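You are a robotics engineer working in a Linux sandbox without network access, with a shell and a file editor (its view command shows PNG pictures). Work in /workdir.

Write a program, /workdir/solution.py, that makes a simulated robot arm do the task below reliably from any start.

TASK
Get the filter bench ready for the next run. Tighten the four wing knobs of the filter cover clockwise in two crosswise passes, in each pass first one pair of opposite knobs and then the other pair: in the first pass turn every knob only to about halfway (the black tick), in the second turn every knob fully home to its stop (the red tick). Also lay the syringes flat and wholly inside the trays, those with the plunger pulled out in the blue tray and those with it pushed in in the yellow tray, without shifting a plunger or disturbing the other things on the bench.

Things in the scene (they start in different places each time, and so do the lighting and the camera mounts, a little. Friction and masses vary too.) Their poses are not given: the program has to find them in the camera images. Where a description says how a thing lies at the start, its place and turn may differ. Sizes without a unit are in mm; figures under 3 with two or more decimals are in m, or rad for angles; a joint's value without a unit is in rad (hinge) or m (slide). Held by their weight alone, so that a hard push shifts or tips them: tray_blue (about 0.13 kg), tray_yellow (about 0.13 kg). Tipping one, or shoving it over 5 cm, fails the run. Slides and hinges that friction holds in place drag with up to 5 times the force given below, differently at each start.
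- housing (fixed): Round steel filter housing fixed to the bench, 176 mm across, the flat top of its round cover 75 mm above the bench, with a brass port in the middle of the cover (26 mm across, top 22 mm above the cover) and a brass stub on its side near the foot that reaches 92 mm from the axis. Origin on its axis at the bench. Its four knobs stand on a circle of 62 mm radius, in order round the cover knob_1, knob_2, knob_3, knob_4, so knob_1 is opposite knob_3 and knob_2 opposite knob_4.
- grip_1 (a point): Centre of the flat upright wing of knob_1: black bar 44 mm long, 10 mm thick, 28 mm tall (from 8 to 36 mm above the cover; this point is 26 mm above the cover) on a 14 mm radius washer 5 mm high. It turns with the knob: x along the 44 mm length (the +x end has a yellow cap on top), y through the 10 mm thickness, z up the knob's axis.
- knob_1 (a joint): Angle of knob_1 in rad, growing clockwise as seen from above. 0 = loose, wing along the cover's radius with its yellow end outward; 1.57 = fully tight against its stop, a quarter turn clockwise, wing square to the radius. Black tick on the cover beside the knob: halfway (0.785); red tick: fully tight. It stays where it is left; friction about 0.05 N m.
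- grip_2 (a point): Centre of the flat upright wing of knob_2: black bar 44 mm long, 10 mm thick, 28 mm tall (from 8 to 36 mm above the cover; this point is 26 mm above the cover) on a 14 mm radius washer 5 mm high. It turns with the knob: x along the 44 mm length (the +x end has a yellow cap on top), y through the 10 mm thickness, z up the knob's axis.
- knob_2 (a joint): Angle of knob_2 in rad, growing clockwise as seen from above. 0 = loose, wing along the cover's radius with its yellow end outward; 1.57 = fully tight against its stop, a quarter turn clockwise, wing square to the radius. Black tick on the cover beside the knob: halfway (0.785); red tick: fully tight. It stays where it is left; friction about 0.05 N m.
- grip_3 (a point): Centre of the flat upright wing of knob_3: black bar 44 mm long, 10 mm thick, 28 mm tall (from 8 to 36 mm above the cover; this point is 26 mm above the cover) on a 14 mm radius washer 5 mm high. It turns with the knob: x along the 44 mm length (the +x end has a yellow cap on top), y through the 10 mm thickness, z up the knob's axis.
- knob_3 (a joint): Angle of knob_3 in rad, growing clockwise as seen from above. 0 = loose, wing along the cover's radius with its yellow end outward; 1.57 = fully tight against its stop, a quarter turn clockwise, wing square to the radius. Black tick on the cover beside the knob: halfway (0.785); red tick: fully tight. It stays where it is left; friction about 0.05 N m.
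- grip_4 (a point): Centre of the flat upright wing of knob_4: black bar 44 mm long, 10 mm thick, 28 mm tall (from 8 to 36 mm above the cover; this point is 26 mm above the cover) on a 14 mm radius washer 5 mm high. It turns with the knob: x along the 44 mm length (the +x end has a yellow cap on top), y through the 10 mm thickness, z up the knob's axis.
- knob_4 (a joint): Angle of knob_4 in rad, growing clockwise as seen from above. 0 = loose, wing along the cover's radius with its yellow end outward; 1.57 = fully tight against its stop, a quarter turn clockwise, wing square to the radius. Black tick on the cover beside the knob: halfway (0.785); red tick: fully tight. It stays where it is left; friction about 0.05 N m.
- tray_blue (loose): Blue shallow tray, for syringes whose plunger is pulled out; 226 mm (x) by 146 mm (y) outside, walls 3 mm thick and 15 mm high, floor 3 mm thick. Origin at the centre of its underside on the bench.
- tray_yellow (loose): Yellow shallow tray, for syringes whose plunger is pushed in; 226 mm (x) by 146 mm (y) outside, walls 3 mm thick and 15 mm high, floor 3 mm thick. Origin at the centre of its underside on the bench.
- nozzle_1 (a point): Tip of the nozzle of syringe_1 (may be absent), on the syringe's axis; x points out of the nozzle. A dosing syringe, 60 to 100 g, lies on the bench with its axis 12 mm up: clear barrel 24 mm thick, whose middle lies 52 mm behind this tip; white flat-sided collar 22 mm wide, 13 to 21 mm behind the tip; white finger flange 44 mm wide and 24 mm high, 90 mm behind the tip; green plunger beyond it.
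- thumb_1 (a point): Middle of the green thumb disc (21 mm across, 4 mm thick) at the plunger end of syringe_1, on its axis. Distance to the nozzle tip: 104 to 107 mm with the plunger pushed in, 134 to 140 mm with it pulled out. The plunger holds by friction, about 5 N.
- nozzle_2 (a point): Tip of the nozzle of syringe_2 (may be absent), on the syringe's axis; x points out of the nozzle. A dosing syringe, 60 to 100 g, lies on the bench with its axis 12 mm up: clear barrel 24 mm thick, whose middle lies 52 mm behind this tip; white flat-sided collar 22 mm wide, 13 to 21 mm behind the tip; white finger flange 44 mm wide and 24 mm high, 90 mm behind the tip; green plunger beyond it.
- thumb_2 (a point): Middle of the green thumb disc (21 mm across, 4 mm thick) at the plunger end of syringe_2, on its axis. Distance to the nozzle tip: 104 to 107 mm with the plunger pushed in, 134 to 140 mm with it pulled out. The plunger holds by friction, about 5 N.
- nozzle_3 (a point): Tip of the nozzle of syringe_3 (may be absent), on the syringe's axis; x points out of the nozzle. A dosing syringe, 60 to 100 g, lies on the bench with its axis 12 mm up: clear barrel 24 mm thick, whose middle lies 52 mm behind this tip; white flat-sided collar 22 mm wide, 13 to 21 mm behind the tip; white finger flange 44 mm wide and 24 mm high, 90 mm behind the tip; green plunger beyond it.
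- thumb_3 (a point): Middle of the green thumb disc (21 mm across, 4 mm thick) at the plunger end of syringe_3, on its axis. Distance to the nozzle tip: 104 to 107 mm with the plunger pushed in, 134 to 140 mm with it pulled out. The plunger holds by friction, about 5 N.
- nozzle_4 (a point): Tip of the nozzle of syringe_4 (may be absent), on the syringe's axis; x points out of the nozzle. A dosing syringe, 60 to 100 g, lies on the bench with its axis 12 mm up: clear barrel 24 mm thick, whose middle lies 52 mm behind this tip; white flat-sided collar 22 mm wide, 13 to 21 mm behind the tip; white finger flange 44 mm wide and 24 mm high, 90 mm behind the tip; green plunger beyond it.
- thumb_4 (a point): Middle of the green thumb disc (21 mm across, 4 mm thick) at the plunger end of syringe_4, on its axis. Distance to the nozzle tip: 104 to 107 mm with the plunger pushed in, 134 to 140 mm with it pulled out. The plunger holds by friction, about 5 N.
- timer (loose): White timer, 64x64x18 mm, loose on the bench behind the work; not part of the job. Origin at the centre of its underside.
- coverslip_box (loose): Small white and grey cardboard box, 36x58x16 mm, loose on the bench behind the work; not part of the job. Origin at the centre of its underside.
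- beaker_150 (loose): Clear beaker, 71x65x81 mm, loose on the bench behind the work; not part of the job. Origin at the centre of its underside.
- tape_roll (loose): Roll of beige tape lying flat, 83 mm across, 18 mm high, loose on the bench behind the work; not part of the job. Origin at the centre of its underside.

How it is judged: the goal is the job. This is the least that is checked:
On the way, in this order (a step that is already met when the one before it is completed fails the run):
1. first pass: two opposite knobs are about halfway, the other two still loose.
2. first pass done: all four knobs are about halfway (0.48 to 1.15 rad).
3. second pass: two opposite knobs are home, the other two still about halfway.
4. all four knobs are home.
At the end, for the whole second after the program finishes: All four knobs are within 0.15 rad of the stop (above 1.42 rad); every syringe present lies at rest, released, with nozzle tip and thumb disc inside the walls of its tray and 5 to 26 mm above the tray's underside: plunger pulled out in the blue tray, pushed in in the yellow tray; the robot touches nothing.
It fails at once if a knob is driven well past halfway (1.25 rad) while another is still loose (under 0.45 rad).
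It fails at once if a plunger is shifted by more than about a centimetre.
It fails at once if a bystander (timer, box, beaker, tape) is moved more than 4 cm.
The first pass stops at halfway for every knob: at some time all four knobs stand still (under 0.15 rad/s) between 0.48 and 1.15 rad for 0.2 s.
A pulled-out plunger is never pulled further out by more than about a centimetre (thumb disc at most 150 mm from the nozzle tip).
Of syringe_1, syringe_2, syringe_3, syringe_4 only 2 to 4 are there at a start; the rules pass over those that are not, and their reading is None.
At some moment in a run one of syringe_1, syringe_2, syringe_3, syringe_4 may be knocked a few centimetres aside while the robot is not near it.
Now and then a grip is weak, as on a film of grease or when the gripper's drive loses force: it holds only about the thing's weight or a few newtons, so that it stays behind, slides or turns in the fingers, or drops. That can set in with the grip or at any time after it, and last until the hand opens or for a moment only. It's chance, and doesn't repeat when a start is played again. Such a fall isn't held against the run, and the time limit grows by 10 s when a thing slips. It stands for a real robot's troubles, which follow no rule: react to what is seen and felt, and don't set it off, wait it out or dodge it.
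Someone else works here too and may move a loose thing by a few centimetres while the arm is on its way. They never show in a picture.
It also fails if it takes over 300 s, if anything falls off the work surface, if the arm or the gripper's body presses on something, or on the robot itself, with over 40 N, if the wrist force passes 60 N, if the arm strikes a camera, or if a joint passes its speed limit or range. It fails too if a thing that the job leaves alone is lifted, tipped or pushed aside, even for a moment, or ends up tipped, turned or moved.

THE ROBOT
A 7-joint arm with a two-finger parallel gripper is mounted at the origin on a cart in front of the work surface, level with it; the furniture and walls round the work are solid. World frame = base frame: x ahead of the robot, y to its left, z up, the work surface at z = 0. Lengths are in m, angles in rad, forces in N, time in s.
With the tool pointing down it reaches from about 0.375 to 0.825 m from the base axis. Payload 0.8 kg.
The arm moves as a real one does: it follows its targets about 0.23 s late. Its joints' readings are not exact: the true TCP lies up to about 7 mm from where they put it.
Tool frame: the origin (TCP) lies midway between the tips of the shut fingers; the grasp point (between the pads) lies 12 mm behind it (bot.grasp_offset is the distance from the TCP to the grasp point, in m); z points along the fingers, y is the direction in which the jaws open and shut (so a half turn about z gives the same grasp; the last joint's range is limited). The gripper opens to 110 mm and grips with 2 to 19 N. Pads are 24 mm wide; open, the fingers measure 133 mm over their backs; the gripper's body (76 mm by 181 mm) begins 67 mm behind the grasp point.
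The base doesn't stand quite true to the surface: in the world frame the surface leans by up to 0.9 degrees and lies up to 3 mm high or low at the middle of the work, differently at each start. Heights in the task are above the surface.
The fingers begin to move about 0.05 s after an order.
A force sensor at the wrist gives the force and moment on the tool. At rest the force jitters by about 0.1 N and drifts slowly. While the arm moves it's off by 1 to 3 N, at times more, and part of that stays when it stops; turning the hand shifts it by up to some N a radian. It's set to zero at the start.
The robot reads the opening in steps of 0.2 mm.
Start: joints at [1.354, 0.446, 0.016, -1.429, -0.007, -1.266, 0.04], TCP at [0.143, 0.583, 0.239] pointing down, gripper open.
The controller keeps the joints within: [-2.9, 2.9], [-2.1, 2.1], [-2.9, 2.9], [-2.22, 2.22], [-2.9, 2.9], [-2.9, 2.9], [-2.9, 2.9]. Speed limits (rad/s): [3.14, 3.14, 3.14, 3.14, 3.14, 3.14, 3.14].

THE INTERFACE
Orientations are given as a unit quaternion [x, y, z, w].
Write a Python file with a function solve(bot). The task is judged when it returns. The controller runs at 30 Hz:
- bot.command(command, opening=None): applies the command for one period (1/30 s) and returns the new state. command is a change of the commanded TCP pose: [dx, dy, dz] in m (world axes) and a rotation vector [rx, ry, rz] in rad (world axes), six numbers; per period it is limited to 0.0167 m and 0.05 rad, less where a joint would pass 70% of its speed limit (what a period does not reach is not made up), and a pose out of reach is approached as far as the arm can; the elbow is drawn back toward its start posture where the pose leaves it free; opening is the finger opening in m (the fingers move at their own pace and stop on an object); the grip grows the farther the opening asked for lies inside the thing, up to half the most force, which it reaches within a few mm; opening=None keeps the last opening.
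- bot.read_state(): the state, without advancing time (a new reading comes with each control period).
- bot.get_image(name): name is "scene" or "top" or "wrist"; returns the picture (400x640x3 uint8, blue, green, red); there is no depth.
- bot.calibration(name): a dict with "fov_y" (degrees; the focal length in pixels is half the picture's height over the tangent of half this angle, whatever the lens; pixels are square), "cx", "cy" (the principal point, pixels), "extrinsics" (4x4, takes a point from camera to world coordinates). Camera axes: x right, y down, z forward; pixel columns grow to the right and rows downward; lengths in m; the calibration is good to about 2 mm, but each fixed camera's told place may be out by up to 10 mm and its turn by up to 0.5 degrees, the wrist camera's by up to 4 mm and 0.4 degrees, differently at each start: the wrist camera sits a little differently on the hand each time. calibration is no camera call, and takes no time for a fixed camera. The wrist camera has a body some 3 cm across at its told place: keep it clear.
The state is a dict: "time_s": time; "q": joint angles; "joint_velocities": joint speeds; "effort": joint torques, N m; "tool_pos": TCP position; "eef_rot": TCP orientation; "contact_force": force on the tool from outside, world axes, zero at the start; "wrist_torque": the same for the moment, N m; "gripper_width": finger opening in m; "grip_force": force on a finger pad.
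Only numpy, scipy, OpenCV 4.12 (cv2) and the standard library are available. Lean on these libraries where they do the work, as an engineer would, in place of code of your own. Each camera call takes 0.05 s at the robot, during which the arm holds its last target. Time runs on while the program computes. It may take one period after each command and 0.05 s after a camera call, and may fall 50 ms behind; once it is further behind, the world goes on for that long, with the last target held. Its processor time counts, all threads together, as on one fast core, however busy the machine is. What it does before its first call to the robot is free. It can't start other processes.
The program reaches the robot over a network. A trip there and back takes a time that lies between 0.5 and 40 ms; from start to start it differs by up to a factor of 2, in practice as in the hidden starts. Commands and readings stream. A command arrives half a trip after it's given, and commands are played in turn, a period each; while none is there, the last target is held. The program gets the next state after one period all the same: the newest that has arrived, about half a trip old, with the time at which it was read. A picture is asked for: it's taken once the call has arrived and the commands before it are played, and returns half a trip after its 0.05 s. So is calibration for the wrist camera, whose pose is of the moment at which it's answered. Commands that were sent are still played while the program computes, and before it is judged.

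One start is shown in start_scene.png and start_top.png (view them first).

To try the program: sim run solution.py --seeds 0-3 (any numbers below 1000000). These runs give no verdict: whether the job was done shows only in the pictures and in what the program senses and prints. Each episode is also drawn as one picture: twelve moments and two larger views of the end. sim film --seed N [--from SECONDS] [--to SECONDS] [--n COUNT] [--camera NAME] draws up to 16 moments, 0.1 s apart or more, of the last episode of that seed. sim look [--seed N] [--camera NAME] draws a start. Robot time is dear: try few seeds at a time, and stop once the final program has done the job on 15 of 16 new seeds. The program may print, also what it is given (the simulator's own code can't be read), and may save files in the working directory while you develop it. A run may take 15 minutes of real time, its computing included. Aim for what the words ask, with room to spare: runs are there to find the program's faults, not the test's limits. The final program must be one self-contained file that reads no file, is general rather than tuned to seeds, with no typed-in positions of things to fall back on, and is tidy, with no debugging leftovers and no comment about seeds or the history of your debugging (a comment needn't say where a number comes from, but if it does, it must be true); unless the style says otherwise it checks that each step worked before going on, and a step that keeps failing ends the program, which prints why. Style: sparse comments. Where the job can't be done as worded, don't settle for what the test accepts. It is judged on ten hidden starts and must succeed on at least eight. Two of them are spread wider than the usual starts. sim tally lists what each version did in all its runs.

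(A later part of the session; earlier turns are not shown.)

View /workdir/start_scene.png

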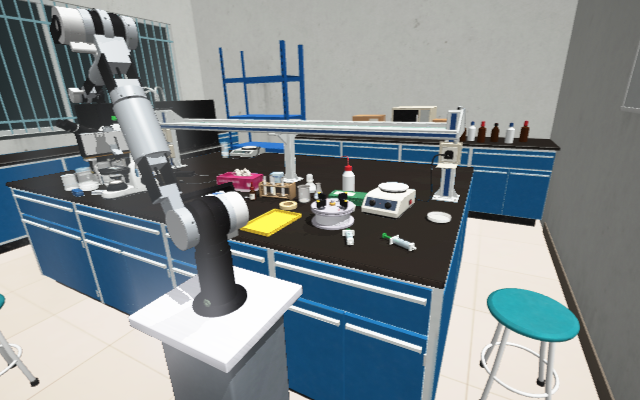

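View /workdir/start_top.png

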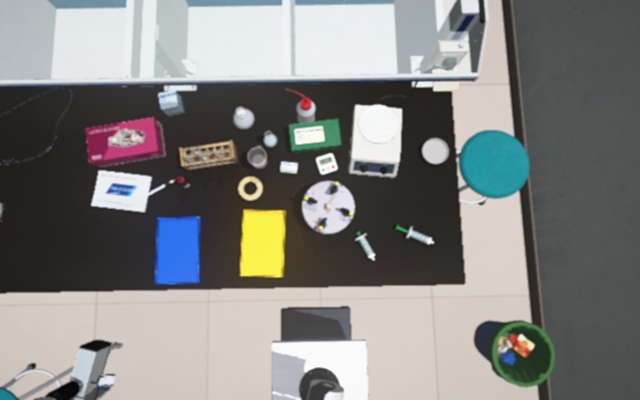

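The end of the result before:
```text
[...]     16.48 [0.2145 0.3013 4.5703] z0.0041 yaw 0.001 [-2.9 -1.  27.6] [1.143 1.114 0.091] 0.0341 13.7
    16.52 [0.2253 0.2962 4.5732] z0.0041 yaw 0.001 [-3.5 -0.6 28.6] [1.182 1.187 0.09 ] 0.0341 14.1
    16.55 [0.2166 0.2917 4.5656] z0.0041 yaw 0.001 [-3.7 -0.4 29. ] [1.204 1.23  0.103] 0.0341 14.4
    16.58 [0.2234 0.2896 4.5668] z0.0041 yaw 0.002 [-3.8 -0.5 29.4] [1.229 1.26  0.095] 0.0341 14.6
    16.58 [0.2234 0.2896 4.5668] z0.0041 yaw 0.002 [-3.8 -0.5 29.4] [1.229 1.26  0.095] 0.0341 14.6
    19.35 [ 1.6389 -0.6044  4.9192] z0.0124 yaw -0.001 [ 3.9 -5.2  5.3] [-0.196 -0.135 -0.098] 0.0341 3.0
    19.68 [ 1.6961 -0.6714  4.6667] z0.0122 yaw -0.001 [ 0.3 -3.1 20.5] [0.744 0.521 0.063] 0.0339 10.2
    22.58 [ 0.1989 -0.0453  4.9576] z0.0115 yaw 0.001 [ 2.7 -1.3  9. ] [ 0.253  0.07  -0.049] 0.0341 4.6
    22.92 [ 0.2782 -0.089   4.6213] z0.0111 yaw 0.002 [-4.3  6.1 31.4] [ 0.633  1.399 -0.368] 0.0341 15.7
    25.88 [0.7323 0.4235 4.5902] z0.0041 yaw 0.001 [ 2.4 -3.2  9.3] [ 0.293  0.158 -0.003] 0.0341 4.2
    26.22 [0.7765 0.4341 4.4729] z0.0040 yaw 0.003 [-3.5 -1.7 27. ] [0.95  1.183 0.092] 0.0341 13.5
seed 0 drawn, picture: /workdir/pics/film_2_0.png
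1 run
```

```bash
cd /workdir; cat > solution.py <<'E'
"""Tighten the filter cover's knobs in two crosswise passes and sort the syringes into the trays."""
from dataclasses import dataclass
from itertools import combinations, product

import cv2
import numpy as np
from scipy.optimize import least_squares
from scipy.spatial.transform import Rotation

cv2.setNumThreads(1)

RATE = 30
UP = np.array([0.0, 0.0, 1.0])
REACH = (0.385, 0.815)
WRIST_RANGE = 2.55
TRAVEL_Z = 0.155
TIME_BUDGET = 285.0

COVER_Z, COVER_R, KNOB_R, WING_TOP = 0.075, 0.088, 0.062, 0.036
RED_TICK = KNOB_R - 0.0271j
HALFWAY, HOME = 0.785, 1.57
TRAY_HALF, TRAY_WALL, TRAY_RIM = np.array([0.113, 0.073]), 0.003, 0.015
BARREL_R, BARREL_MID = 0.012, 0.052
LENGTH = {False: 0.107, True: 0.140}
COLOUR = {False: "yellow", True: "blue"}
JAW_KNOB, JAW_BARREL, JAW_LOOK = 0.036, 0.034, 0.056


class Failure(Exception):
    """A step that cannot be completed."""


class Retry(Exception):
    """A step that went wrong but can be tried again."""


# ---------------------------------------------------------------- geometry

def wrap(angle, period=2 * np.pi):
    return (angle + period / 2) % period - period / 2


def heading(yaw, pitch=0.0):
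    yaw, pitch = np.broadcast_arrays(yaw, pitch)
    return np.stack([np.cos(yaw) * np.cos(pitch), np.sin(yaw) * np.cos(pitch), np.sin(pitch)], -1)


def bearing(vector):
    return np.arctan2(vector[1], vector[0])


def gap(a, b):
    return float(np.hypot(a[0] - b[0], a[1] - b[1]))


def at_height(point, z):
    return np.array([point[0], point[1], z])


def grid(*axes):
    return np.stack(np.meshgrid(*axes, indexing="ij"), -1).reshape(-1, len(axes))


def corners(box):
    return grid(*np.transpose(box))


def hand_rotation(yaw, roll=0.0):
    return Rotation.from_euler("ZX", [yaw, np.pi + roll])


def transform(pos, rot):
    matrix = np.eye(4)
    matrix[:3, :3], matrix[:3, 3] = rot.as_matrix(), pos
    return matrix


def into_reach(point):
    radius = np.hypot(point[0], point[1])
    scale = np.clip(radius, REACH[0] + 0.02, REACH[1] - 0.04) / radius
    return point * [scale, scale, 1]


def finger_boxes(opening):
    boxes = []
    for sign, (thickness, top, tip) in product((-1, 1), ((0.007, -0.012, 0.0), (0.0115, -0.079, -0.012))):
        y = sorted(sign * (opening / 2 + np.array([0, thickness])))
        boxes.append([[-0.012, y[0], top], [0.012, y[1], tip]])
    return np.array(boxes)


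BODY_BOX = np.array([[[-0.038, -0.0905, -0.19], [0.038, 0.0905, -0.0785]]])


def clearance(points, boxes):
    """Smallest signed distance from the points to the axis-aligned boxes."""
    if not len(points):
        return 1.0
    excess = np.maximum(boxes[:, None, 0] - points, points - boxes[:, None, 1])
    return float((np.linalg.norm(excess.clip(0), axis=2) + excess.max(2).clip(max=0)).min())


# ---------------------------------------------------------------- things on the bench

@dataclass
class Housing:
    centre: np.ndarray
    yaw: float
    lean: np.ndarray
    angles: np.ndarray

    def place(self, plane, z=0.0):
        """World points for complex cover coordinates at z above the cover."""
        plane = np.asarray(plane) * np.exp(1j * self.yaw)
        local = np.stack(np.broadcast_arrays(plane.real, plane.imag, z), -1)
        return self.centre + local + np.cross([*self.lean, 0], local)

    def wing(self, knob, angle, plane, z):
        return self.place(1j ** knob * (KNOB_R + plane * np.exp(-1j * angle)), z)

    def ticks(self):
        return self.place(RED_TICK * 1j ** np.arange(4))

    def surface(self):
        ring = np.exp(1j * np.linspace(0, 2 * np.pi, 90, endpoint=False))
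        outline = grid(np.linspace(-0.022, 0.022, 9), [-0.005, 0.005]) @ [1, 1j]
        parts = [self.place(0.092 * ring, -0.06), self.place(0.013 * ring[::8], 0.022)]
        parts += [self.place(COVER_R * ring, z) for z in (-0.04, -0.02, 0.0)]
        parts += [self.wing(k, self.angles[k], outline, z) for k in range(4) for z in (0.012, 0.024, WING_TOP)]
        return np.vstack(parts)


@dataclass
class Tray:
    centre: np.ndarray
    yaw: float

    def local(self, points):
        return Rotation.from_euler("z", -self.yaw).apply(points - self.centre)

    def world(self, points):
        return Rotation.from_euler("z", self.yaw).apply(points) + self.centre

    def margin(self, points):
        """How far the outermost of the points lies inside the walls."""
        return float((TRAY_HALF - TRAY_WALL - abs(self.local(np.atleast_2d(points))[:, :2])).min())

    def surface(self):
        x, y = TRAY_HALF - TRAY_WALL / 2
        return self.world(np.vstack([grid(np.linspace(-x, x, 40), [-y, y], [0.008, TRAY_RIM]),
                                     grid([-x, x], np.linspace(-y, y, 26), [0.008, TRAY_RIM])]))


@dataclass(eq=False)
class Syringe:
    mid: np.ndarray
    axis: np.ndarray
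    out: bool
    score: float = 0.0

    def along(self, behind_tip):
        return self.mid + np.multiply.outer(BARREL_MID - np.asarray(behind_tip), self.axis)

    def outline(self):
        end = LENGTH[self.out]
        stations = [(0, 0.004), (0.007, 0.004), (0.09, 0.017), (0.09, 0.022), (end, 0.0105)]
        stations += [(s, BARREL_R) for s in np.linspace(0.013, 0.09, 11)]
        stations += [(s, 0.005) for s in np.arange(0.098, end, 0.008)]
        behind, half = np.transpose(stations)
        side = np.outer(half, heading(bearing(self.axis) + np.pi / 2))
        return np.vstack([self.along(behind) + side, self.along(behind) - side])

    def surface(self):
        return np.vstack([self.outline(), self.along(np.linspace(0.013, 0.09, 11)) + BARREL_R * UP])

    def boxes(self):
        """Barrel, flange and plunger in the syringe's frame: origin mid-barrel, x toward the nozzle."""
        return np.array([[[-0.038, -0.012, -0.012], [BARREL_MID, 0.012, 0.012]],
                         [[-0.041, -0.022, -0.012], [-0.035, 0.022, 0.012]],
                         [[BARREL_MID - LENGTH[self.out] - 0.002, -0.0105, -0.0105], [-0.038, 0.0105, 0.0105]]])

    def frame(self):
        return Rotation.from_euler("ZY", [bearing(self.axis), -np.arcsin(self.axis[2])])

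    def moved(self, rot, pos):
        return Syringe(rot.apply(self.mid) + pos, rot.apply(self.axis), self.out, self.score)


# ---------------------------------------------------------------- vision

class View:
    """One picture with its camera pose and colour maps."""

    def __init__(self, image, calibration, pose):
        self.image, self.pose = image, pose
        self.focal = image.shape[0] / 2 / np.tan(np.radians(calibration["fov_y"]) / 2)
        self.principal = np.array([calibration["cx"], calibration["cy"]])
        self.visible = np.ones(image.shape[:2], np.float32)
        blue, green, red = cv2.split(cv2.GaussianBlur(image.astype(np.float32), (0, 0), 0.7))
        low, high = np.minimum(np.minimum(blue, green), red), np.maximum(np.maximum(blue, green), red)
        self.bright = high
        self.white = ((1.5 * low - 0.5 * high - 45) / 90).clip(0, 1)
        self.green = ((green - np.maximum(red, blue) - 6) / 40).clip(0, 1)
        self.yellow = (((np.minimum(red, green) - blue) / (high + 25) - 0.25) / 0.25).clip(0, 1)
        self.blue = (((blue - red) / (high + 25) - 0.25) / 0.25).clip(0, 1)
        self.red = (red - np.maximum(green, blue)) / (high + 25)

    @property
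    def origin(self):
        return self.pose[:3, 3]

    def project(self, points):
        local = (points - self.origin) @ self.pose[:3, :3]
        return local[..., :2] / local[..., 2:].clip(1e-3) * self.focal + self.principal

    def on_plane(self, pixels, z):
        rays = np.c_[(pixels - self.principal) / self.focal, np.ones(len(pixels))] @ self.pose[:3, :3].T
        return self.origin + rays * (z - self.origin[2]) / rays[:, 2:].clip(max=-1e-3)

    def sample(self, layer, points):
        pixels = self.project(points).astype(np.float32)
        rows = pixels.reshape(-1, *pixels.shape[-2:])
        return cv2.remap(layer, rows, None, cv2.INTER_LINEAR).reshape(pixels.shape[:-1])

    def hide(self, points):
        hull = cv2.convexHull(self.project(points).clip(-3000, 3000).astype(np.int32))
        cv2.fillConvexPoly(self.visible, hull, 0)
        cv2.polylines(self.visible, [hull], True, 0, 7)

    def blobs(self, mask):
        _, _, stats, centres = cv2.connectedComponentsWithStats((mask & (self.visible > 0)).astype(np.uint8))
        return centres[1:], stats[1:, cv2.CC_STAT_AREA]


PLAN_STEP = 0.003
PLAN_X, PLAN_Y = np.arange(0.25, 0.99, PLAN_STEP), np.arange(-0.9, 0.9, PLAN_STEP)


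def plan_points(z):
    """The robot's working area as a raster of points at height z."""
    return grid(PLAN_X, PLAN_Y, [z]).reshape(len(PLAN_X), len(PLAN_Y), 3)


def find_housing(view):
    """The light disc of the cover's size, with dark bench round it, that is within reach."""
    points = plan_points(COVER_Z)
    span = np.arange(-35, 36) * PLAN_STEP
    radius = np.hypot(*np.meshgrid(span, span))
    inside, outside = (radius < COVER_R - 0.002) * (1 + (radius > 0.075)), (radius > 0.093) & (radius < 0.105)
    match = cv2.filter2D(view.sample(view.white, points), -1, inside / inside.sum() - outside / outside.sum())
    match[np.hypot(points[..., 0], points[..., 1]) > REACH[1] - 0.04] = 0
    if match.max() < 0.35:
        raise Failure("the filter housing is not in the top picture")
    return points.reshape(-1, 3)[match.argmax()]


def find_ticks(view, near):
    """Red ticks on the cover: their pixels, their places as complex numbers, and the cover's centre."""
    pixels, areas = view.blobs(view.red > 0.27)
    spots = view.on_plane(pixels, near[2])[:, :2] @ [1, 1j]
    keep = (areas > 8) & (areas < 130) & (abs(spots - complex(*near[:2])) < 0.11)
    pixels, spots = pixels[keep], spots[keep]
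    for count in (4, 3):
        best = (0.005, None, None)
        for chosen in map(list, combinations(range(len(spots)), count)):
            a, b = max(combinations(spots[chosen], 2), key=lambda pair: abs(pair[0] - pair[1]))
            centre = (a + b) / 2
            arms = spots[chosen] - centre
            error = max(abs(abs(arms) - abs(RED_TICK)).max(),
                        abs(RED_TICK) * abs(wrap(np.angle(arms / arms[0]), np.pi / 2)).max())
            if error < best[0]:
                best = (error, chosen, centre)
        if best[1]:
            return pixels[best[1]], spots[best[1]], best[2]
    return None


def read_knob(view, housing, knob):
    """The angle at which the black wing with its yellow cap fits the picture best."""
    angles = np.arange(-0.4, 2.0, 0.01)[:, None]

    def mean(layer, xs, ys):
        return view.sample(layer, housing.wing(knob, angles, grid(xs, ys) @ [1, 1j], WING_TOP - 0.001)).mean(1)

    dark = ((95 - view.bright) / 40).clip(0, 1)
    cap = np.linspace(0.012, 0.02, 4)
    score = (mean(view.yellow, cap, np.linspace(-0.005, 0.005, 7))
             - 0.7 * mean(view.yellow, cap, [-0.009, -0.007, 0.007, 0.009])
             + 0.7 * mean(dark, np.linspace(-0.02, 0.006, 8), [-0.003, 0, 0.003]))
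    weight = (score - score.max() + 0.1).clip(0)
    return float(weight @ angles[:, 0] / weight.sum()) if score.max() > 0.6 else None


def find_tray(view, colour, near, within):
    """Fit the tray's outline to the largest patch of its colour near a place."""
    mask = ((getattr(view, colour) > 0.5) & (view.visible > 0)).astype(np.uint8)
    mask = cv2.morphologyEx(mask, cv2.MORPH_OPEN, np.ones((3, 3)))
    patches = []
    for contour in cv2.findContours(mask, cv2.RETR_EXTERNAL, cv2.CHAIN_APPROX_NONE)[0]:
        points = view.on_plane(contour[:, 0].astype(float), near[2] + TRAY_RIM)
        area = cv2.contourArea(points[:, :2].astype(np.float32))
        if 0.002 < area < 0.045 and gap(points.mean(0), near) < within:
            patches.append((area, points.mean(0), contour[:, 0]))
    if not patches:
        return None
    _, centre, main = max(patches, key=lambda patch: patch[0])
    pixels = np.vstack([edge for _, middle, edge in patches if gap(middle, centre) < 0.14])
    whole = cv2.erode(view.visible, np.ones((7, 7)), borderValue=0)
    hull = cv2.convexHull(pixels)
    pixels = np.array([p for p in pixels[::2].astype(float)
                       if whole[int(p[1]), int(p[0])] and cv2.pointPolygonTest(hull, tuple(p), True) < 2.5])
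    if len(pixels) < 25:
        return None
    levels = [view.on_plane(pixels, near[2] + z) for z in (0, TRAY_RIM)]

    def misfit(p):
        tray = Tray(at_height(p, near[2]), p[2])
        return np.minimum(*((abs(tray.local(level)[:, :2]) - TRAY_HALF).max(1) for level in levels))

    middle, (width, height), degrees = cv2.minAreaRect(levels[1][:, :2].astype(np.float32))
    yaw = np.radians(degrees) + (np.pi / 2 if height > width else 0)
    fit = least_squares(misfit, [*middle, yaw], loss="cauchy", f_scale=0.003, x_scale=[1, 1, 10])
    if np.mean(abs(fit.fun) < 0.005) < 0.6:
        return None
    return Tray(at_height(fit.x, near[2]), wrap(fit.x[2], np.pi))


def probe_table(out):
    """Spots on and beside a syringe: mm behind the tip, mm aside, colour (0 white, 1 green), present, weight."""
    barrel = np.linspace(26, 82, 7)
    rod, beyond = ([103, 110, 118, 126, 133], [153, 158]) if out else ([100, 103, 106], [121, 127, 133])
    groups = [(barrel, [-10, 0, 10], 0, 1, 3), (barrel[:-1], [-14, 14], 0, 0, 3),
              ([2, 6, 10], [0], 0, 1, 1), ([-3, -7], [0], 0, 0, 0.7), ([2], [-8, 8], 0, 0, 0.5),
              ([90], [-19, -16, 16, 19], 0, 1, 1), ([80, 100], [-18, 18], 0, 0, 0.7),
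              (rod, [-2, 2], 1, 1, 2.5), (beyond, [0], 1, 0, 1.2), ([112, 118], [-16, 16], 1, 0, 0.5)]
    table = np.array([(s, n, colour, present, weight / len(behind) / len(aside))
                      for behind, aside, colour, present, weight in groups for s in behind for n in aside])
    return table * [1e-3, 1e-3, 1, 1, 1 / table[:, 4].sum()]


PROBES = {out: probe_table(out) for out in (False, True)}


def syringe_misfit(view, mids, axes, out):
    """Weighted colour errors of each candidate pose; their squares add up to 0 (perfect) .. 1."""
    behind, aside, colour, present, weight = PROBES[out].T
    side = np.cross(axes, mids - view.origin)
    side /= np.linalg.norm(side, axis=1, keepdims=True)
    points = mids[:, None] + (BARREL_MID - behind)[:, None] * axes[:, None] + aside[:, None] * side[:, None]
    seen = np.where(colour, view.sample(view.green, points), view.sample(view.white, points))
    visible = view.sample(view.visible, points)
    return np.sqrt(weight) * (visible * abs(seen - present) + (1 - visible) * 0.5)


def best_syringe(view, mids, axes, out):
    errors = (syringe_misfit(view, mids, axes, out) ** 2).sum(1)
    best = errors.argmin()
    return Syringe(mids[best], axes[best], out, 1 - errors[best])


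def refine_syringe(view, start, height_sigma, pitch_sigma):
    """Polish all five degrees of freedom, trusting the starting height and pitch as far as the sigmas say."""
    first = np.r_[start.mid, bearing(start.axis), np.arcsin(start.axis[2])]
    steps = np.array([0.0007, 0.0007, 0.0015, 0.015, 0.03])

    def misfits(poses):
        errors = syringe_misfit(view, poses[:, :3], heading(poses[:, 3], poses[:, 4]), start.out)
        return np.c_[errors, 0.03 * (poses - first)[:, [2, 4]] / [height_sigma, pitch_sigma]]

    def jacobian(pose):
        return ((misfits(pose + np.diag(steps)) - misfits(pose - np.diag(steps))) / (2 * steps[:, None])).T

    fit = least_squares(lambda pose: misfits(pose[None])[0], first, jacobian, x_scale=steps, max_nfev=25)
    return Syringe(fit.x[:3], heading(*fit.x[3:]), start.out, 1 - (fit.fun[:-2] ** 2).sum())


def find_syringes(view, z, min_score):
    """Syringes whose axis is about z high, grown from the green patches of the picture."""
    pixels, areas = view.blobs(view.green > 0.35)
    spots = view.on_plane(pixels, z)
    sizes = areas * (np.linalg.norm(spots - view.origin, axis=1) / view.focal) ** 2
    found = []
    for spot in spots[(sizes > 2e-5) & (sizes < 1.5e-3) & (np.hypot(*spots.T[:2]) < REACH[1] + 0.1)]:
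        guesses = []
        for out, lead in ((False, 0.05), (True, 0.068)):
            yaw, ahead, aside = grid(np.radians(np.arange(0, 360, 4)), lead + np.linspace(-0.009, 0.009, 5),
                                     [-0.003, 0, 0.003]).T
            mids = spot + ahead[:, None] * heading(yaw) + aside[:, None] * heading(yaw + np.pi / 2)
            guesses.append(best_syringe(view, mids, heading(yaw), out))
        guess = max(guesses, key=lambda s: s.score)
        if guess.score > min_score - 0.1:
            found.append(refine_syringe(view, guess, 0.004, 0.03))
    kept = []
    for syringe in sorted(found, key=lambda s: -s.score):
        if syringe.score > min_score and all(gap(syringe.mid, other.mid) > 0.018 for other in kept):
            kept.append(syringe)
    return kept


def find_clutter(view, known):
    """Points that fill whatever stands on the bench apart from the known outlines."""
    points = plan_points(0.0)
    bright = view.sample(view.bright, points)
    seen = view.sample(view.visible, points) > 0.5
    free = seen & (bright < np.percentile(bright[seen], 20) + 45)
    _, labels, stats, _ = cv2.connectedComponentsWithStats(cv2.erode(free.astype(np.uint8), np.ones((3, 3))))
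    bench = np.zeros(free.shape, np.uint8)
    largest = labels == 1 + stats[1:, cv2.CC_STAT_AREA].argmax()
    cv2.fillConvexPoly(bench, cv2.convexHull(cv2.findNonZero(largest.astype(np.uint8))), 1)
    things = (cv2.erode(bench, np.ones((7, 7))) * ~free).astype(np.uint8)
    for outline in known:
        cells = (view.on_plane(view.project(outline), 0.0)[:, 1::-1] - [PLAN_Y[0], PLAN_X[0]]) / PLAN_STEP
        hull = cv2.convexHull(cells.astype(np.int32))
        cv2.fillConvexPoly(things, hull, 0)
        cv2.polylines(things, [hull], True, 0, 7)
    things = cv2.morphologyEx(things, cv2.MORPH_OPEN, np.ones((3, 3)))
    columns = [np.empty((0, 3))]
    for contour in cv2.findContours(things, cv2.RETR_EXTERNAL, cv2.CHAIN_APPROX_NONE)[0]:
        height = 0.115 if cv2.contourArea(contour) * PLAN_STEP ** 2 > 0.012 else 0.081
        edge = points[contour[::3, 0, 1], contour[::3, 0, 0]]
        columns += [edge + z * UP for z in np.linspace(0.015, height, 4)]
    return np.vstack(columns)


# ---------------------------------------------------------------- the arm

class Arm:
    """Keeps the commanded pose, moves it smoothly and takes pictures."""

    def __init__(self, bot):
        self.bot = bot
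        self.state = bot.read_state()
        self.pos, self.rot = self.measured()
        self.park = self.pos.copy()
        self.yaw, self.roll = bearing(self.rot.apply([1, 0, 0])), 0.0
        self.opening = None
        self.watch = None
        self.lens = bot.calibration("wrist")
        self.told_mount = np.linalg.inv(transform(self.pos, self.rot)) @ self.lens["extrinsics"]
        self.mount = self.told_mount

    def measured(self):
        return np.array(self.state["tool_pos"]), Rotation.from_quat(self.state["eef_rot"])

    @property
    def force(self):
        return np.array(self.state["contact_force"])

    @property
    def width(self):
        return self.state["gripper_width"]

    def step(self, shift=(0, 0, 0), yaw=0.0, roll=0.0):
        self.pos, self.yaw, self.roll = self.pos + shift, self.yaw + yaw, self.roll + roll
        rot = hand_rotation(self.yaw, self.roll)
        self.state = self.bot.command(np.r_[shift, (rot * self.rot.inv()).as_rotvec()], self.opening)
        self.rot = rot
        if self.watch:
            self.watch()

    def wait(self, seconds):
        for _ in range(round(seconds * RATE)):
            self.step()

    def glide(self, pos, yaw=None, roll=None, speed=0.35):
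        shift = pos - self.pos
        turn = 0.0 if yaw is None else yaw - self.yaw
        lean = 0.0 if roll is None else roll - self.roll
        distance, angle = np.linalg.norm(shift), np.hypot(turn, lean)
        seconds = max(1.5 * distance / speed, 1.5 * angle / 1.3, np.sqrt(6 * distance / 1.5), 0.1)
        phase = np.linspace(0, 1, int(seconds * RATE) + 2)
        for share in np.diff(phase ** 2 * (3 - 2 * phase)):
            self.step(shift * share, turn * share, lean * share)

    def settle(self):
        self.wait(0.3)
        for _ in range(RATE):
            if abs(np.array(self.state["joint_velocities"])).max() < 0.015:
                break
            self.step()

    def move(self, pos, yaw=None, roll=None, speed=0.35):
        """Glide and come to rest, making up for what the controller did not reach."""
        for _ in range(2):
            self.glide(pos, yaw, roll, speed)
            self.settle()
            actual, rot = self.measured()
            if np.linalg.norm(actual - pos) < 0.006 and (rot * self.rot.inv()).magnitude() < 0.025:
                return True
            yaw, roll = self.yaw, self.roll
            self.pos, self.rot = actual, rot
            self.yaw += wrap(bearing(rot.apply([1, 0, 0])) - self.yaw)
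            self.rot = hand_rotation(self.yaw, self.roll) if abs(self.yaw - yaw) > 0.025 else rot
        return False

    def travel(self, pos, yaw, roll, safe_z):
        """Go up, across and down."""
        if self.pos[2] < safe_z - 0.005:
            self.glide(at_height(self.pos, safe_z))
        if pos[2] < safe_z - 0.005:
            self.glide(at_height(pos, safe_z), yaw, roll)
            self.wait(0.15)
        return self.move(pos, yaw, roll)

    def set_jaws(self, opening):
        self.opening = opening
        self.wait(0.2)
        for _ in range(RATE):
            before = self.width
            self.wait(0.07)
            if abs(self.width - before) < 0.0003:
                break

    def feel(self, goal, speed, limit=4.0):
        """Creep toward the goal; on a push from below, back off to where it began and return True."""
        rest = self.force
        line = goal - self.pos
        count = max(1, int(np.linalg.norm(line) / speed * RATE))
        for index in range(count + 8):
            self.step(line / count * (index < count))
            if self.force[2] - rest[2] > limit:
                back = self.measured()[0][2] + 0.0005 - self.pos[2]
                kick = np.clip(back, 0, 0.006) * UP
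                self.step(back * UP + kick)
                self.step()
                self.step(-kick)
                return True
            rest += 0.03 * (self.force - rest)
        return False

    def wrist_yaws(self, pos, yaw, period, sweep=0.0):
        """Equivalent hand yaws that keep the last joint in range, also after turning by sweep."""
        base = bearing(pos)
        yaws = base + wrap(yaw - base, period) + period * np.arange(-1, 2)
        return [y for y in yaws if max(abs(y - base), abs(y + sweep - base)) < WRIST_RANGE]

    def camera_over(self, point, z, yaw, offset=(0.0, 0.0)):
        """The TCP place that puts the wrist camera above the point, shifted by offset in hand axes."""
        shift = hand_rotation(yaw).apply(self.mount[:3, 3] + [*offset, 0])
        return into_reach(at_height(point - shift, z))

    def look(self):
        image = self.bot.get_image("wrist")
        self.step()
        hand = transform(*self.measured())
        view = View(image, self.lens, hand @ self.mount)
        view.hand = hand
        for box in finger_boxes(self.width):
            view.hide(corners(box) @ hand[:3, :3].T + hand[:3, 3])
        view.visible[int(view.principal[1] + 0.48 * view.focal):] = 0
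        return view

    def look_from_top(self):
        calibration = self.bot.calibration("top")
        return View(self.bot.get_image("top"), calibration, np.array(calibration["extrinsics"]))


# ---------------------------------------------------------------- the knobs

class Knobs:
    """Measures the housing, and with it the wrist camera's mount, and turns the knobs."""

    def __init__(self, arm, rough_centre):
        self.arm = arm
        self.housing = Housing(rough_centre, None, np.zeros(2), np.zeros(4))
        self.sightings = []
        self.correction = np.zeros(6)

    @property
    def safe_z(self):
        return self.housing.centre[2] + WING_TOP + 0.03

    def observe(self, yaw, height=0.115):
        arm, housing = self.arm, self.housing
        for extra in (0.0, 0.03, 0.06):
            spot = arm.camera_over(housing.centre, housing.centre[2] + height + extra, yaw, (-0.02, 0))
            arm.travel(spot, yaw, 0.0, self.safe_z)
            view = arm.look()
            ticks = find_ticks(view, housing.centre)
            if ticks is None:
                continue
            pixels, spots, centre = ticks
            turns = np.angle((spots - centre) / RED_TICK)
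            if housing.yaw is None:
                housing.centre[:2], housing.yaw = (centre.real, centre.imag), turns[0]
            self.sightings.append((view, pixels, np.round((turns - housing.yaw) / (np.pi / 2)).astype(int) % 4))
            self.adjust()
            angles = [read_knob(view, housing, knob) for knob in range(4)]
            if None not in angles:
                housing.angles = np.array(angles)
                return
        raise Failure("the knobs cannot be made out")

    def adjust(self):
        """Fit the housing's pose and the camera's mount to all the ticks seen so far."""
        arm, housing = self.arm, self.housing

        def misfit(p):
            self.correction = p[:6]
            arm.mount = arm.told_mount @ transform(p[:3], Rotation.from_rotvec(p[3:6]))
            housing.centre, housing.yaw, housing.lean = p[6:9].copy(), p[9], p[10:]
            ticks, errors = housing.ticks(), [p[:3] / 0.006, p[3:6] / 0.01, p[10:] / 0.025]
            for view, pixels, index in self.sightings:
                view.pose = view.hand @ arm.mount
                errors.append((view.project(ticks[index]) - pixels).ravel())
            return np.concatenate(errors)

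        start = np.r_[self.correction, housing.centre, housing.yaw, housing.lean]
        misfit(least_squares(misfit, start, loss="soft_l1", f_scale=0.7, max_nfev=20).x)

    def survey(self):
        base = bearing(self.housing.centre)
        for turn, height in ((1.3, 0.14), (0.0, 0.1), (-1.3, 0.115)):
            self.observe(base + turn, height)

    def turn(self, knob, target):
        arm, housing = self.arm, self.housing
        angle = housing.angles[knob]
        grip = housing.wing(knob, angle, 0j, 0.017)
        yaws = arm.wrist_yaws(grip, housing.yaw + knob * np.pi / 2 - angle, np.pi, angle - target)
        yaw = min(yaws, key=lambda y: abs(y - arm.yaw))
        arm.opening = JAW_KNOB
        arm.travel(grip + 0.028 * UP, yaw, 0.0, self.safe_z)
        if not arm.feel(grip, 0.035, limit=6.0):
            rest = arm.force
            arm.set_jaws(0.0)
            if 0.007 < arm.width < 0.018:
                self.twist(angle - target, rest)
            arm.set_jaws(JAW_KNOB)
        arm.glide(at_height(arm.pos, self.safe_z), speed=0.2)

    def twist(self, sweep, rest):
        """Turn the hand about the knob, giving way to forces that show it is off the knob's axis."""
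        arm = self.arm
        phase = np.linspace(0, 1, int(max(1.5 * abs(sweep) / 0.9, 0.5) * RATE))
        for share in np.r_[np.diff(phase ** 2 * (3 - 2 * phase)), np.zeros(10)]:
            push = arm.force - rest
            dead = np.array([4.0, 4.0, 1.5])
            arm.step(1e-5 * (push - push.clip(-dead, dead)), sweep * share)

    def bring(self, knob, goal):
        target, tolerance = (HOME + 0.05, 0.08) if goal == HOME else (goal, 0.15)
        for attempt in range(4):
            self.turn(knob, target + 0.04 * attempt * (goal == HOME))
            self.observe(self.arm.yaw)
            angle = self.housing.angles[knob]
            print(f"knob {knob}: {angle:.2f} rad, wanted {goal:.2f}")
            if angle > goal - tolerance and (goal == HOME or angle < goal + tolerance):
                return
        raise Failure(f"knob {knob} stays at {angle:.2f} rad instead of {goal:.2f}")

    def tighten(self):
        for goal, knob in product((HALFWAY, HOME), (0, 2, 1, 3)):
            self.bring(knob, goal)


# ---------------------------------------------------------------- the syringes

@dataclass
class Grasp:
    pos: np.ndarray
    yaw: float
    roll: float
    cost: float

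    def backed_off(self, distance):
        return self.pos - hand_rotation(self.yaw, self.roll).apply([0, 0, distance])


def shortfall(value, wanted):
    return (max(0.0, wanted - value) / 0.005) ** 2


class Sorter:
    """Keeps track of the syringes and trays and carries each syringe to its tray."""

    def __init__(self, arm, top, housing_in_top, housing):
        self.arm, self.housing = arm, housing
        self.bench_z = housing.centre[2] - COVER_Z
        self.safe_z = self.bench_z + TRAVEL_Z
        self.top_error = housing.centre - housing_in_top
        self.read_top(top)
        self.count = len(self.syringes)

    def read_top(self, view):
        view.pose = view.pose.copy()
        view.pose[:3, 3] += self.top_error
        self.trays = {out: find_tray(view, COLOUR[out], np.array([0.55, 0, self.bench_z]), REACH[1]) for out in COLOUR}
        if None in self.trays.values():
            raise Failure("a tray is not in the top picture")
        self.syringes = find_syringes(view, self.bench_z + BARREL_R, 0.74)
        things = [self.housing, *self.trays.values(), *self.syringes]
        self.clutter = find_clutter(view, [thing.surface() for thing in things]) + self.bench_z * UP

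    def is_sorted(self, syringe):
        tray = self.trays[syringe.out]
        ends = syringe.along([0, LENGTH[syringe.out]])
        return (tray.margin(ends) > 0.002 and tray.margin(syringe.outline()) > -0.003
                and all(clearance(other.frame().inv().apply(syringe.along(np.linspace(0, LENGTH[syringe.out], 15))
                                                            - other.mid) * [1, 1, 0], other.boxes()) > 0
                        for other in self.syringes if other is not syringe))

    def update(self, view):
        """Take over the trays and syringes that the wrist picture shows; returns those syringes."""
        for out, old in self.trays.items():
            if view.sample(view.visible, old.surface()).mean() < 0.6:
                continue
            new = find_tray(view, COLOUR[out], old.centre, 0.15)
            if new:
                self.trays[out] = new
                turn = Rotation.from_euler("z", wrap(new.yaw - old.yaw, np.pi))
                for syringe in self.syringes:
                    if old.margin(syringe.mid) > 0:
                        syringe.mid, syringe.axis = new.centre + turn.apply(syringe.mid - old.centre), turn.apply(syringe.axis)
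        seen = find_syringes(view, self.bench_z + BARREL_R, 0.8)
        pairs = sorted(product(self.syringes, seen), key=lambda pair: gap(pair[0].mid, pair[1].mid))
        matched = []
        for old, new in pairs:
            if old not in matched and new in seen and gap(old.mid, new.mid) < (0.09 if old.out == new.out else 0.02):
                old.mid, old.axis, old.out = new.mid, new.axis, new.out
                matched.append(old)
                seen.remove(new)
        fresh = [s for s in seen if s.score > 0.87]
        self.syringes += fresh
        return matched + fresh

    def obstacles(self, near, skip=None):
        things = [*self.trays.values(), *(s for s in self.syringes if s is not skip)]
        groups = self.housing.surface(), np.vstack([thing.surface() for thing in things]), self.clutter
        return [points[np.hypot(*(points - near).T[:2]) < 0.24] for points in groups]

    @staticmethod
    def crowding(obstacles, pos, rot):
        """Penalty for a hand pose that comes close to things; the clutter's height is only a guess."""
        housing, loose, clutter = ((points - pos) @ rot.as_matrix() for points in obstacles)
        fingers = finger_boxes(JAW_BARREL)
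        return (3 * shortfall(clearance(housing, BODY_BOX), 0.011) + shortfall(clearance(loose, BODY_BOX), 0.01)
                + 3 * shortfall(clearance(np.vstack([housing, loose]), fingers), 0.005)
                + 0.3 * shortfall(clearance(clutter, np.vstack([BODY_BOX, fingers])), 0.008))

    def plan_grasp(self, syringe):
        obstacles = self.obstacles(syringe.mid, syringe)
        yaw = bearing(syringe.mid) + wrap(bearing(syringe.axis) - bearing(syringe.mid), np.pi)
        yaw = min(self.arm.wrist_yaws(syringe.mid, yaw, np.pi), key=lambda y: abs(y - self.arm.yaw) + 1.5 * abs(y - yaw))
        options = [(0.5 * (roll / 0.2) ** 2 + 0.5 * (shift / 0.008) ** 2, roll, shift)
                   for roll, shift in grid(np.linspace(-0.45, 0.45, 13), np.linspace(-0.018, 0.018, 7))]
        best = None
        for cost, roll, shift in sorted(options):
            if best and cost > best.cost:
                break
            rot = hand_rotation(yaw, roll)
            depth = (BARREL_R - (JAW_BARREL / 2 + 0.005) * abs(np.sin(roll))) / np.cos(roll)
            centre = at_height(syringe.along(BARREL_MID + shift), self.bench_z + BARREL_R)
            pos = centre + rot.apply([0, 0, depth])
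            cost += self.crowding(obstacles, pos, rot)
            if not best or cost < best.cost:
                best = Grasp(pos, yaw, roll, cost)
        return best

    def approach(self, syringe):
        """Hover over the syringe until a fresh picture agrees with the planned grasp."""
        arm = self.arm
        arm.opening = JAW_LOOK
        grasp, safe_z = self.plan_grasp(syringe), self.safe_z
        for _ in range(5):
            if not arm.travel(grasp.backed_off(0.055), grasp.yaw, grasp.roll, safe_z):
                raise Retry("the syringe is out of reach")
            if syringe not in self.update(arm.look()):
                arm.travel(arm.camera_over(syringe.mid, self.safe_z, arm.yaw), arm.yaw, 0.0, self.safe_z)
                if syringe not in self.update(arm.look()):
                    self.syringes.remove(syringe)
                    raise Retry("the syringe is no longer where it was")
                grasp, safe_z = self.plan_grasp(syringe), self.safe_z
                continue
            planned, grasp = grasp, self.plan_grasp(syringe)
            change = gap(grasp.pos, planned.pos) + 0.08 * (abs(grasp.yaw - planned.yaw) + abs(grasp.roll - planned.roll))
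            if change < 0.016:
                return grasp
            safe_z = 0.0 if change < 0.035 else self.safe_z
        raise Retry("the syringe does not hold still in the pictures")

    def pick(self, syringe):
        """Returns the syringe in hand coordinates."""
        arm = self.arm
        grasp = self.approach(syringe)
        arm.opening = JAW_BARREL
        arm.move(grasp.backed_off(0.036), grasp.yaw, grasp.roll)
        if not (arm.feel(grasp.backed_off(0.012), 0.025) or arm.feel(grasp.backed_off(-0.016), 0.012)):
            raise Retry("the fingers did not find the bench")
        if arm.pos[2] > grasp.pos[2] + 0.017:
            raise Retry("the hand came down on something")
        arm.glide(arm.pos + 0.001 * UP)
        arm.set_jaws(0.0)
        if not self.gripping():
            raise Retry(f"the jaws closed to {arm.width * 1000:.0f} mm, not on the barrel")
        pos, rot = arm.measured()
        held = syringe.moved(rot.inv(), -rot.inv().apply(pos))
        held.mid[1], held.axis = 0.0, np.array([np.sign(held.axis[0]), 0, 0])
        held.mid[2] = -np.clip(np.dot(syringe.mid - grasp.pos, -rot.apply(UP)) - 0.0015, 0.002, 0.012)
        return held

    def gripping(self):
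        return 0.0195 < self.arm.width < 0.027

    def check_grip(self):
        if not self.gripping():
            raise Retry("the syringe slipped out of the fingers")

    def look_holding(self, held):
        """A wrist picture with the held syringe masked out, and that syringe's present pose in the hand."""
        view = self.arm.look()
        pos, rot = self.arm.measured()
        slide, sink, pitch = grid(np.arange(-0.036, 0.037, 0.003), [-0.004, 0, 0.004], np.arange(-1.5, 1.51, 0.075)).T
        axes = Rotation.from_euler("y", pitch).apply(held.axis)
        mids = held.mid + slide[:, None] * axes + sink[:, None] * UP
        seen = best_syringe(view, rot.apply(mids) + pos, rot.apply(axes), held.out)
        seen = refine_syringe(view, seen, 0.002, 0.2)
        for box in seen.boxes():
            view.hide(seen.frame().apply(corners(box)) + seen.mid)
        return view, seen.moved(rot.inv(), -rot.inv().apply(pos))

    def plan_release(self, held, grasp_roll):
        tray = self.trays[held.out]
        obstacles = self.obstacles(tray.centre)
        others = np.vstack([np.empty((0, 3))] + [s.surface() for s in self.syringes if gap(s.mid, tray.centre) < 0.25])
        to_come = sum(s.out == held.out and not self.is_sorted(s) for s in self.syringes)
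        alike = 1 + sum(s.out == held.out for s in self.syringes)
        lane = (0.0, 0.028, 0.038)[min(alike, 3) - 1]
        flat = Syringe(held.mid * [1, 0, 1], np.array([np.sign(held.axis[0]), 0, 0]), held.out)
        spots = grid(np.linspace(-0.08, 0.08, 17), np.linspace(-0.042, 0.042, 15), [TRAY_WALL + BARREL_R])
        options = []
        for turn in np.radians([0, 180, 30, -30, 60, -60, 90, -90]):
            direction = heading(turn) * flat.axis[0]
            outline = Syringe(np.zeros(3), direction, held.out).outline()[:, :2]
            margin = (TRAY_HALF - TRAY_WALL - np.maximum(spots[:, :2] + outline.max(0), -spots[:, :2] - outline.min(0))).min(1)
            centred = abs(spots[:, 0] + (outline.max(0) + outline.min(0))[0] / 2)
            costs = (3 * ((0.016 - margin).clip(0) / 0.007) ** 2 + 0.2 * centred / 0.03 + 1.5 * abs(np.sin(turn)) ** 0.5
                     + 0.15 * abs(turn) + (3 if to_come else 0.5) * abs(abs(spots[:, 1]) - lane) / 0.028)
            for yaw, roll in product(self.arm.wrist_yaws(tray.centre, tray.yaw + turn, 2 * np.pi),
                                     {grasp_roll, grasp_roll / 2, grasp_roll - 0.2, grasp_roll + 0.2, 0.0}):
                extra = (abs(roll - grasp_roll) / 0.2) ** 2 + 100 * (abs(roll) > 0.46)
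                options += [(cost + extra, yaw, roll, *spot) for cost, spot in zip(costs[margin > 0.004], spots[margin > 0.004])]
        best = None
        for cost, yaw, roll, *spot in sorted(options)[:2500]:
            if best and cost > best.cost:
                break
            rot, mid = hand_rotation(yaw, roll), tray.world(spot)
            beside = Rotation.from_euler("z", -yaw - bearing(flat.axis)).apply(others - mid) * [1, 1, 0]
            cost += 3 * shortfall(clearance(beside, flat.boxes()), 0.01)
            pos = mid - rot.apply(flat.mid)
            if (not best or cost < best.cost) and REACH[0] < np.hypot(*pos[:2]) < REACH[1]:
                cost += self.crowding(obstacles, pos, rot)
                if not best or cost < best.cost:
                    best = Grasp(pos, yaw, roll, cost)
        if not best:
            raise Failure("the tray is out of reach")
        return best

    def carry(self, held):
        arm = self.arm
        grasp_roll = arm.roll
        arm.move(arm.pos + 0.03 * UP, speed=0.12)
        _, held = self.look_holding(held)
        tray = self.trays[held.out]
        beside = into_reach(at_height(tray.world([0, 0.07, 0]), self.safe_z))
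        arm.travel(beside, tray.yaw, 0.0, self.safe_z)
        view, held = self.look_holding(held)
        self.update(view)
        safe_z = self.safe_z
        for _ in range(3):
            release, planned_for = self.plan_release(held, grasp_roll), self.trays[held.out]
            droop = abs(held.axis[2]) * 0.09
            arm.travel(release.pos + (0.045 + droop) * UP, release.yaw, release.roll, safe_z)
            view, now = self.look_holding(held)
            self.update(view)
            steady = abs(now.mid[0] - held.mid[0]) < 0.006 and abs(now.axis[2] - held.axis[2]) < 0.25
            held = now
            if steady and gap(planned_for.centre, self.trays[held.out].centre) < 0.008:
                break
        arm.watch = None
        if not (arm.feel(release.pos + 0.014 * UP, 0.03) or arm.feel(release.pos - 0.016 * UP, 0.012)):
            print("the tray's floor was not felt")
        arm.set_jaws(JAW_BARREL - 0.002)
        pos, rot = arm.measured()
        self.syringes.append(held.moved(rot, pos))
        arm.glide(arm.pos - rot.apply([0, 0, 0.03]), speed=0.1)

    def inspect(self, point, yaw=0.0):
        arm = self.arm
        arm.glide(at_height(arm.pos, max(arm.pos[2], self.safe_z)))
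        arm.opening = 0.11
        arm.move(arm.camera_over(point, self.safe_z, yaw, (-0.045, 0)), yaw, 0.0)
        return self.update(arm.look())

    def inspect_tray(self, out):
        tray = self.trays[out]
        seen = self.inspect(tray.centre, tray.yaw)
        self.syringes = [s for s in self.syringes if s in seen or self.trays[out].margin(s.mid) < 0]

    def transfer(self, syringe):
        arm = self.arm
        try:
            held = self.pick(syringe)
        except Retry as trouble:
            print(trouble)
            self.let_go()
            return
        self.syringes.remove(syringe)
        arm.watch = self.check_grip
        try:
            self.carry(held)
        except Retry as trouble:
            print(trouble)
            arm.watch = None
            lost_at = arm.measured()[0]
            arm.settle()
            self.inspect(lost_at, arm.yaw)
            return
        self.inspect_tray(held.out)

    def let_go(self):
        self.arm.set_jaws(JAW_BARREL)
        self.arm.glide(self.arm.pos - self.arm.rot.apply([0, 0, 0.03]), speed=0.1)

    def recount(self):
        """Look over the whole bench with the arm out of the way, then into both trays."""
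        arm = self.arm
        arm.travel(arm.park, bearing(arm.park), 0.0, self.safe_z)
        self.read_top(arm.look_from_top())
        for out in sorted(self.trays, key=lambda out: gap(self.trays[out].centre, arm.pos)):
            self.inspect_tray(out)

    def sort(self):
        recounts = 0
        while self.arm.state["time_s"] < TIME_BUDGET - 15:
            waiting = [s for s in self.syringes if not self.is_sorted(s)]
            if not waiting:
                if recounts == 3:
                    raise Failure("a syringe cannot be found" if len(self.syringes) < self.count else "syringes keep moving")
                self.recount()
                recounts += 1
                waiting = [s for s in self.syringes if not self.is_sorted(s)]
                if not waiting and len(self.syringes) >= self.count:
                    return
            if waiting:
                self.transfer(min(waiting, key=lambda s: self.plan_grasp(s).cost))
        raise Failure("time ran out with a syringe still unsorted")


def solve(bot):
    arm = Arm(bot)
    try:
        top = arm.look_from_top()
        housing_in_top = find_housing(top)
        knobs = Knobs(arm, housing_in_top.copy())
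        knobs.survey()
        knobs.tighten()
        sorter = Sorter(arm, top, housing_in_top, knobs.housing)
        sorter.sort()
        print(f"done: four knobs home, {len(sorter.syringes)} syringes in their trays")
    except Failure as reason:
        print("stopped:", reason)
    arm.watch = None
    arm.settle()
E
cat > t_top.py <<'E'
import cv2,numpy as np,pickle,time,glob
from solution import *
log,sh=pickle.load(open('d/ex1.pkl','rb'));cal=sh[0]['cal']
ims=[]
for k,i in enumerate(list(range(1,9))+list(range(11,51))):
    im=cv2.imread(f'pics/look_{i}.png');t=time.time()
    v=View(im,cal,cal['extrinsics']);h=find_housing(v)
    tr=[find_tray(v,c,np.array([.55,0,0]),.815) for c in('yellow','blue')]
    sy=find_syringes(v,.012,.68)
    H=Housing(h,0,np.zeros(2),np.zeros(4))
    cl=find_clutter(v,[x.surface() for x in [H,*[t for t in tr if t],*[s for s in sy if s.score>.74]]])
    print(k,h.round(3),[t is not None for t in tr],[(int(s.out),round(s.score,2),round(s.mid[2],3),round(gap(s.mid,h),3)) for s in sy].__repr__().replace('np.float64',''),round(time.time()-t,2))
    o=im.copy()
    for pts,c in [(cl[cl[:,2]<.02],(255,0,255)),(H.surface()[:90],(0,0,255))]+[(t.surface(),(0,0,255)) for t in tr if t]+[(s.outline(),(255,0,0) if s.out else (0,160,255)) for s in sy]:
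        for u in v.project(pts).round().astype(int):
            if 0<=u[0]<640 and 0<=u[1]<400:o[u[1],u[0]]=c
    o=o[120:310,120:500].copy();cv2.putText(o,str(k),(2,185),0,.5,(0,0,255),2);ims.append(o)
cv2.imwrite('m.png',np.vstack([np.hstack(ims[k:k+6]) for k in range(0,48,6)]))
E
python3 t_top.py
```

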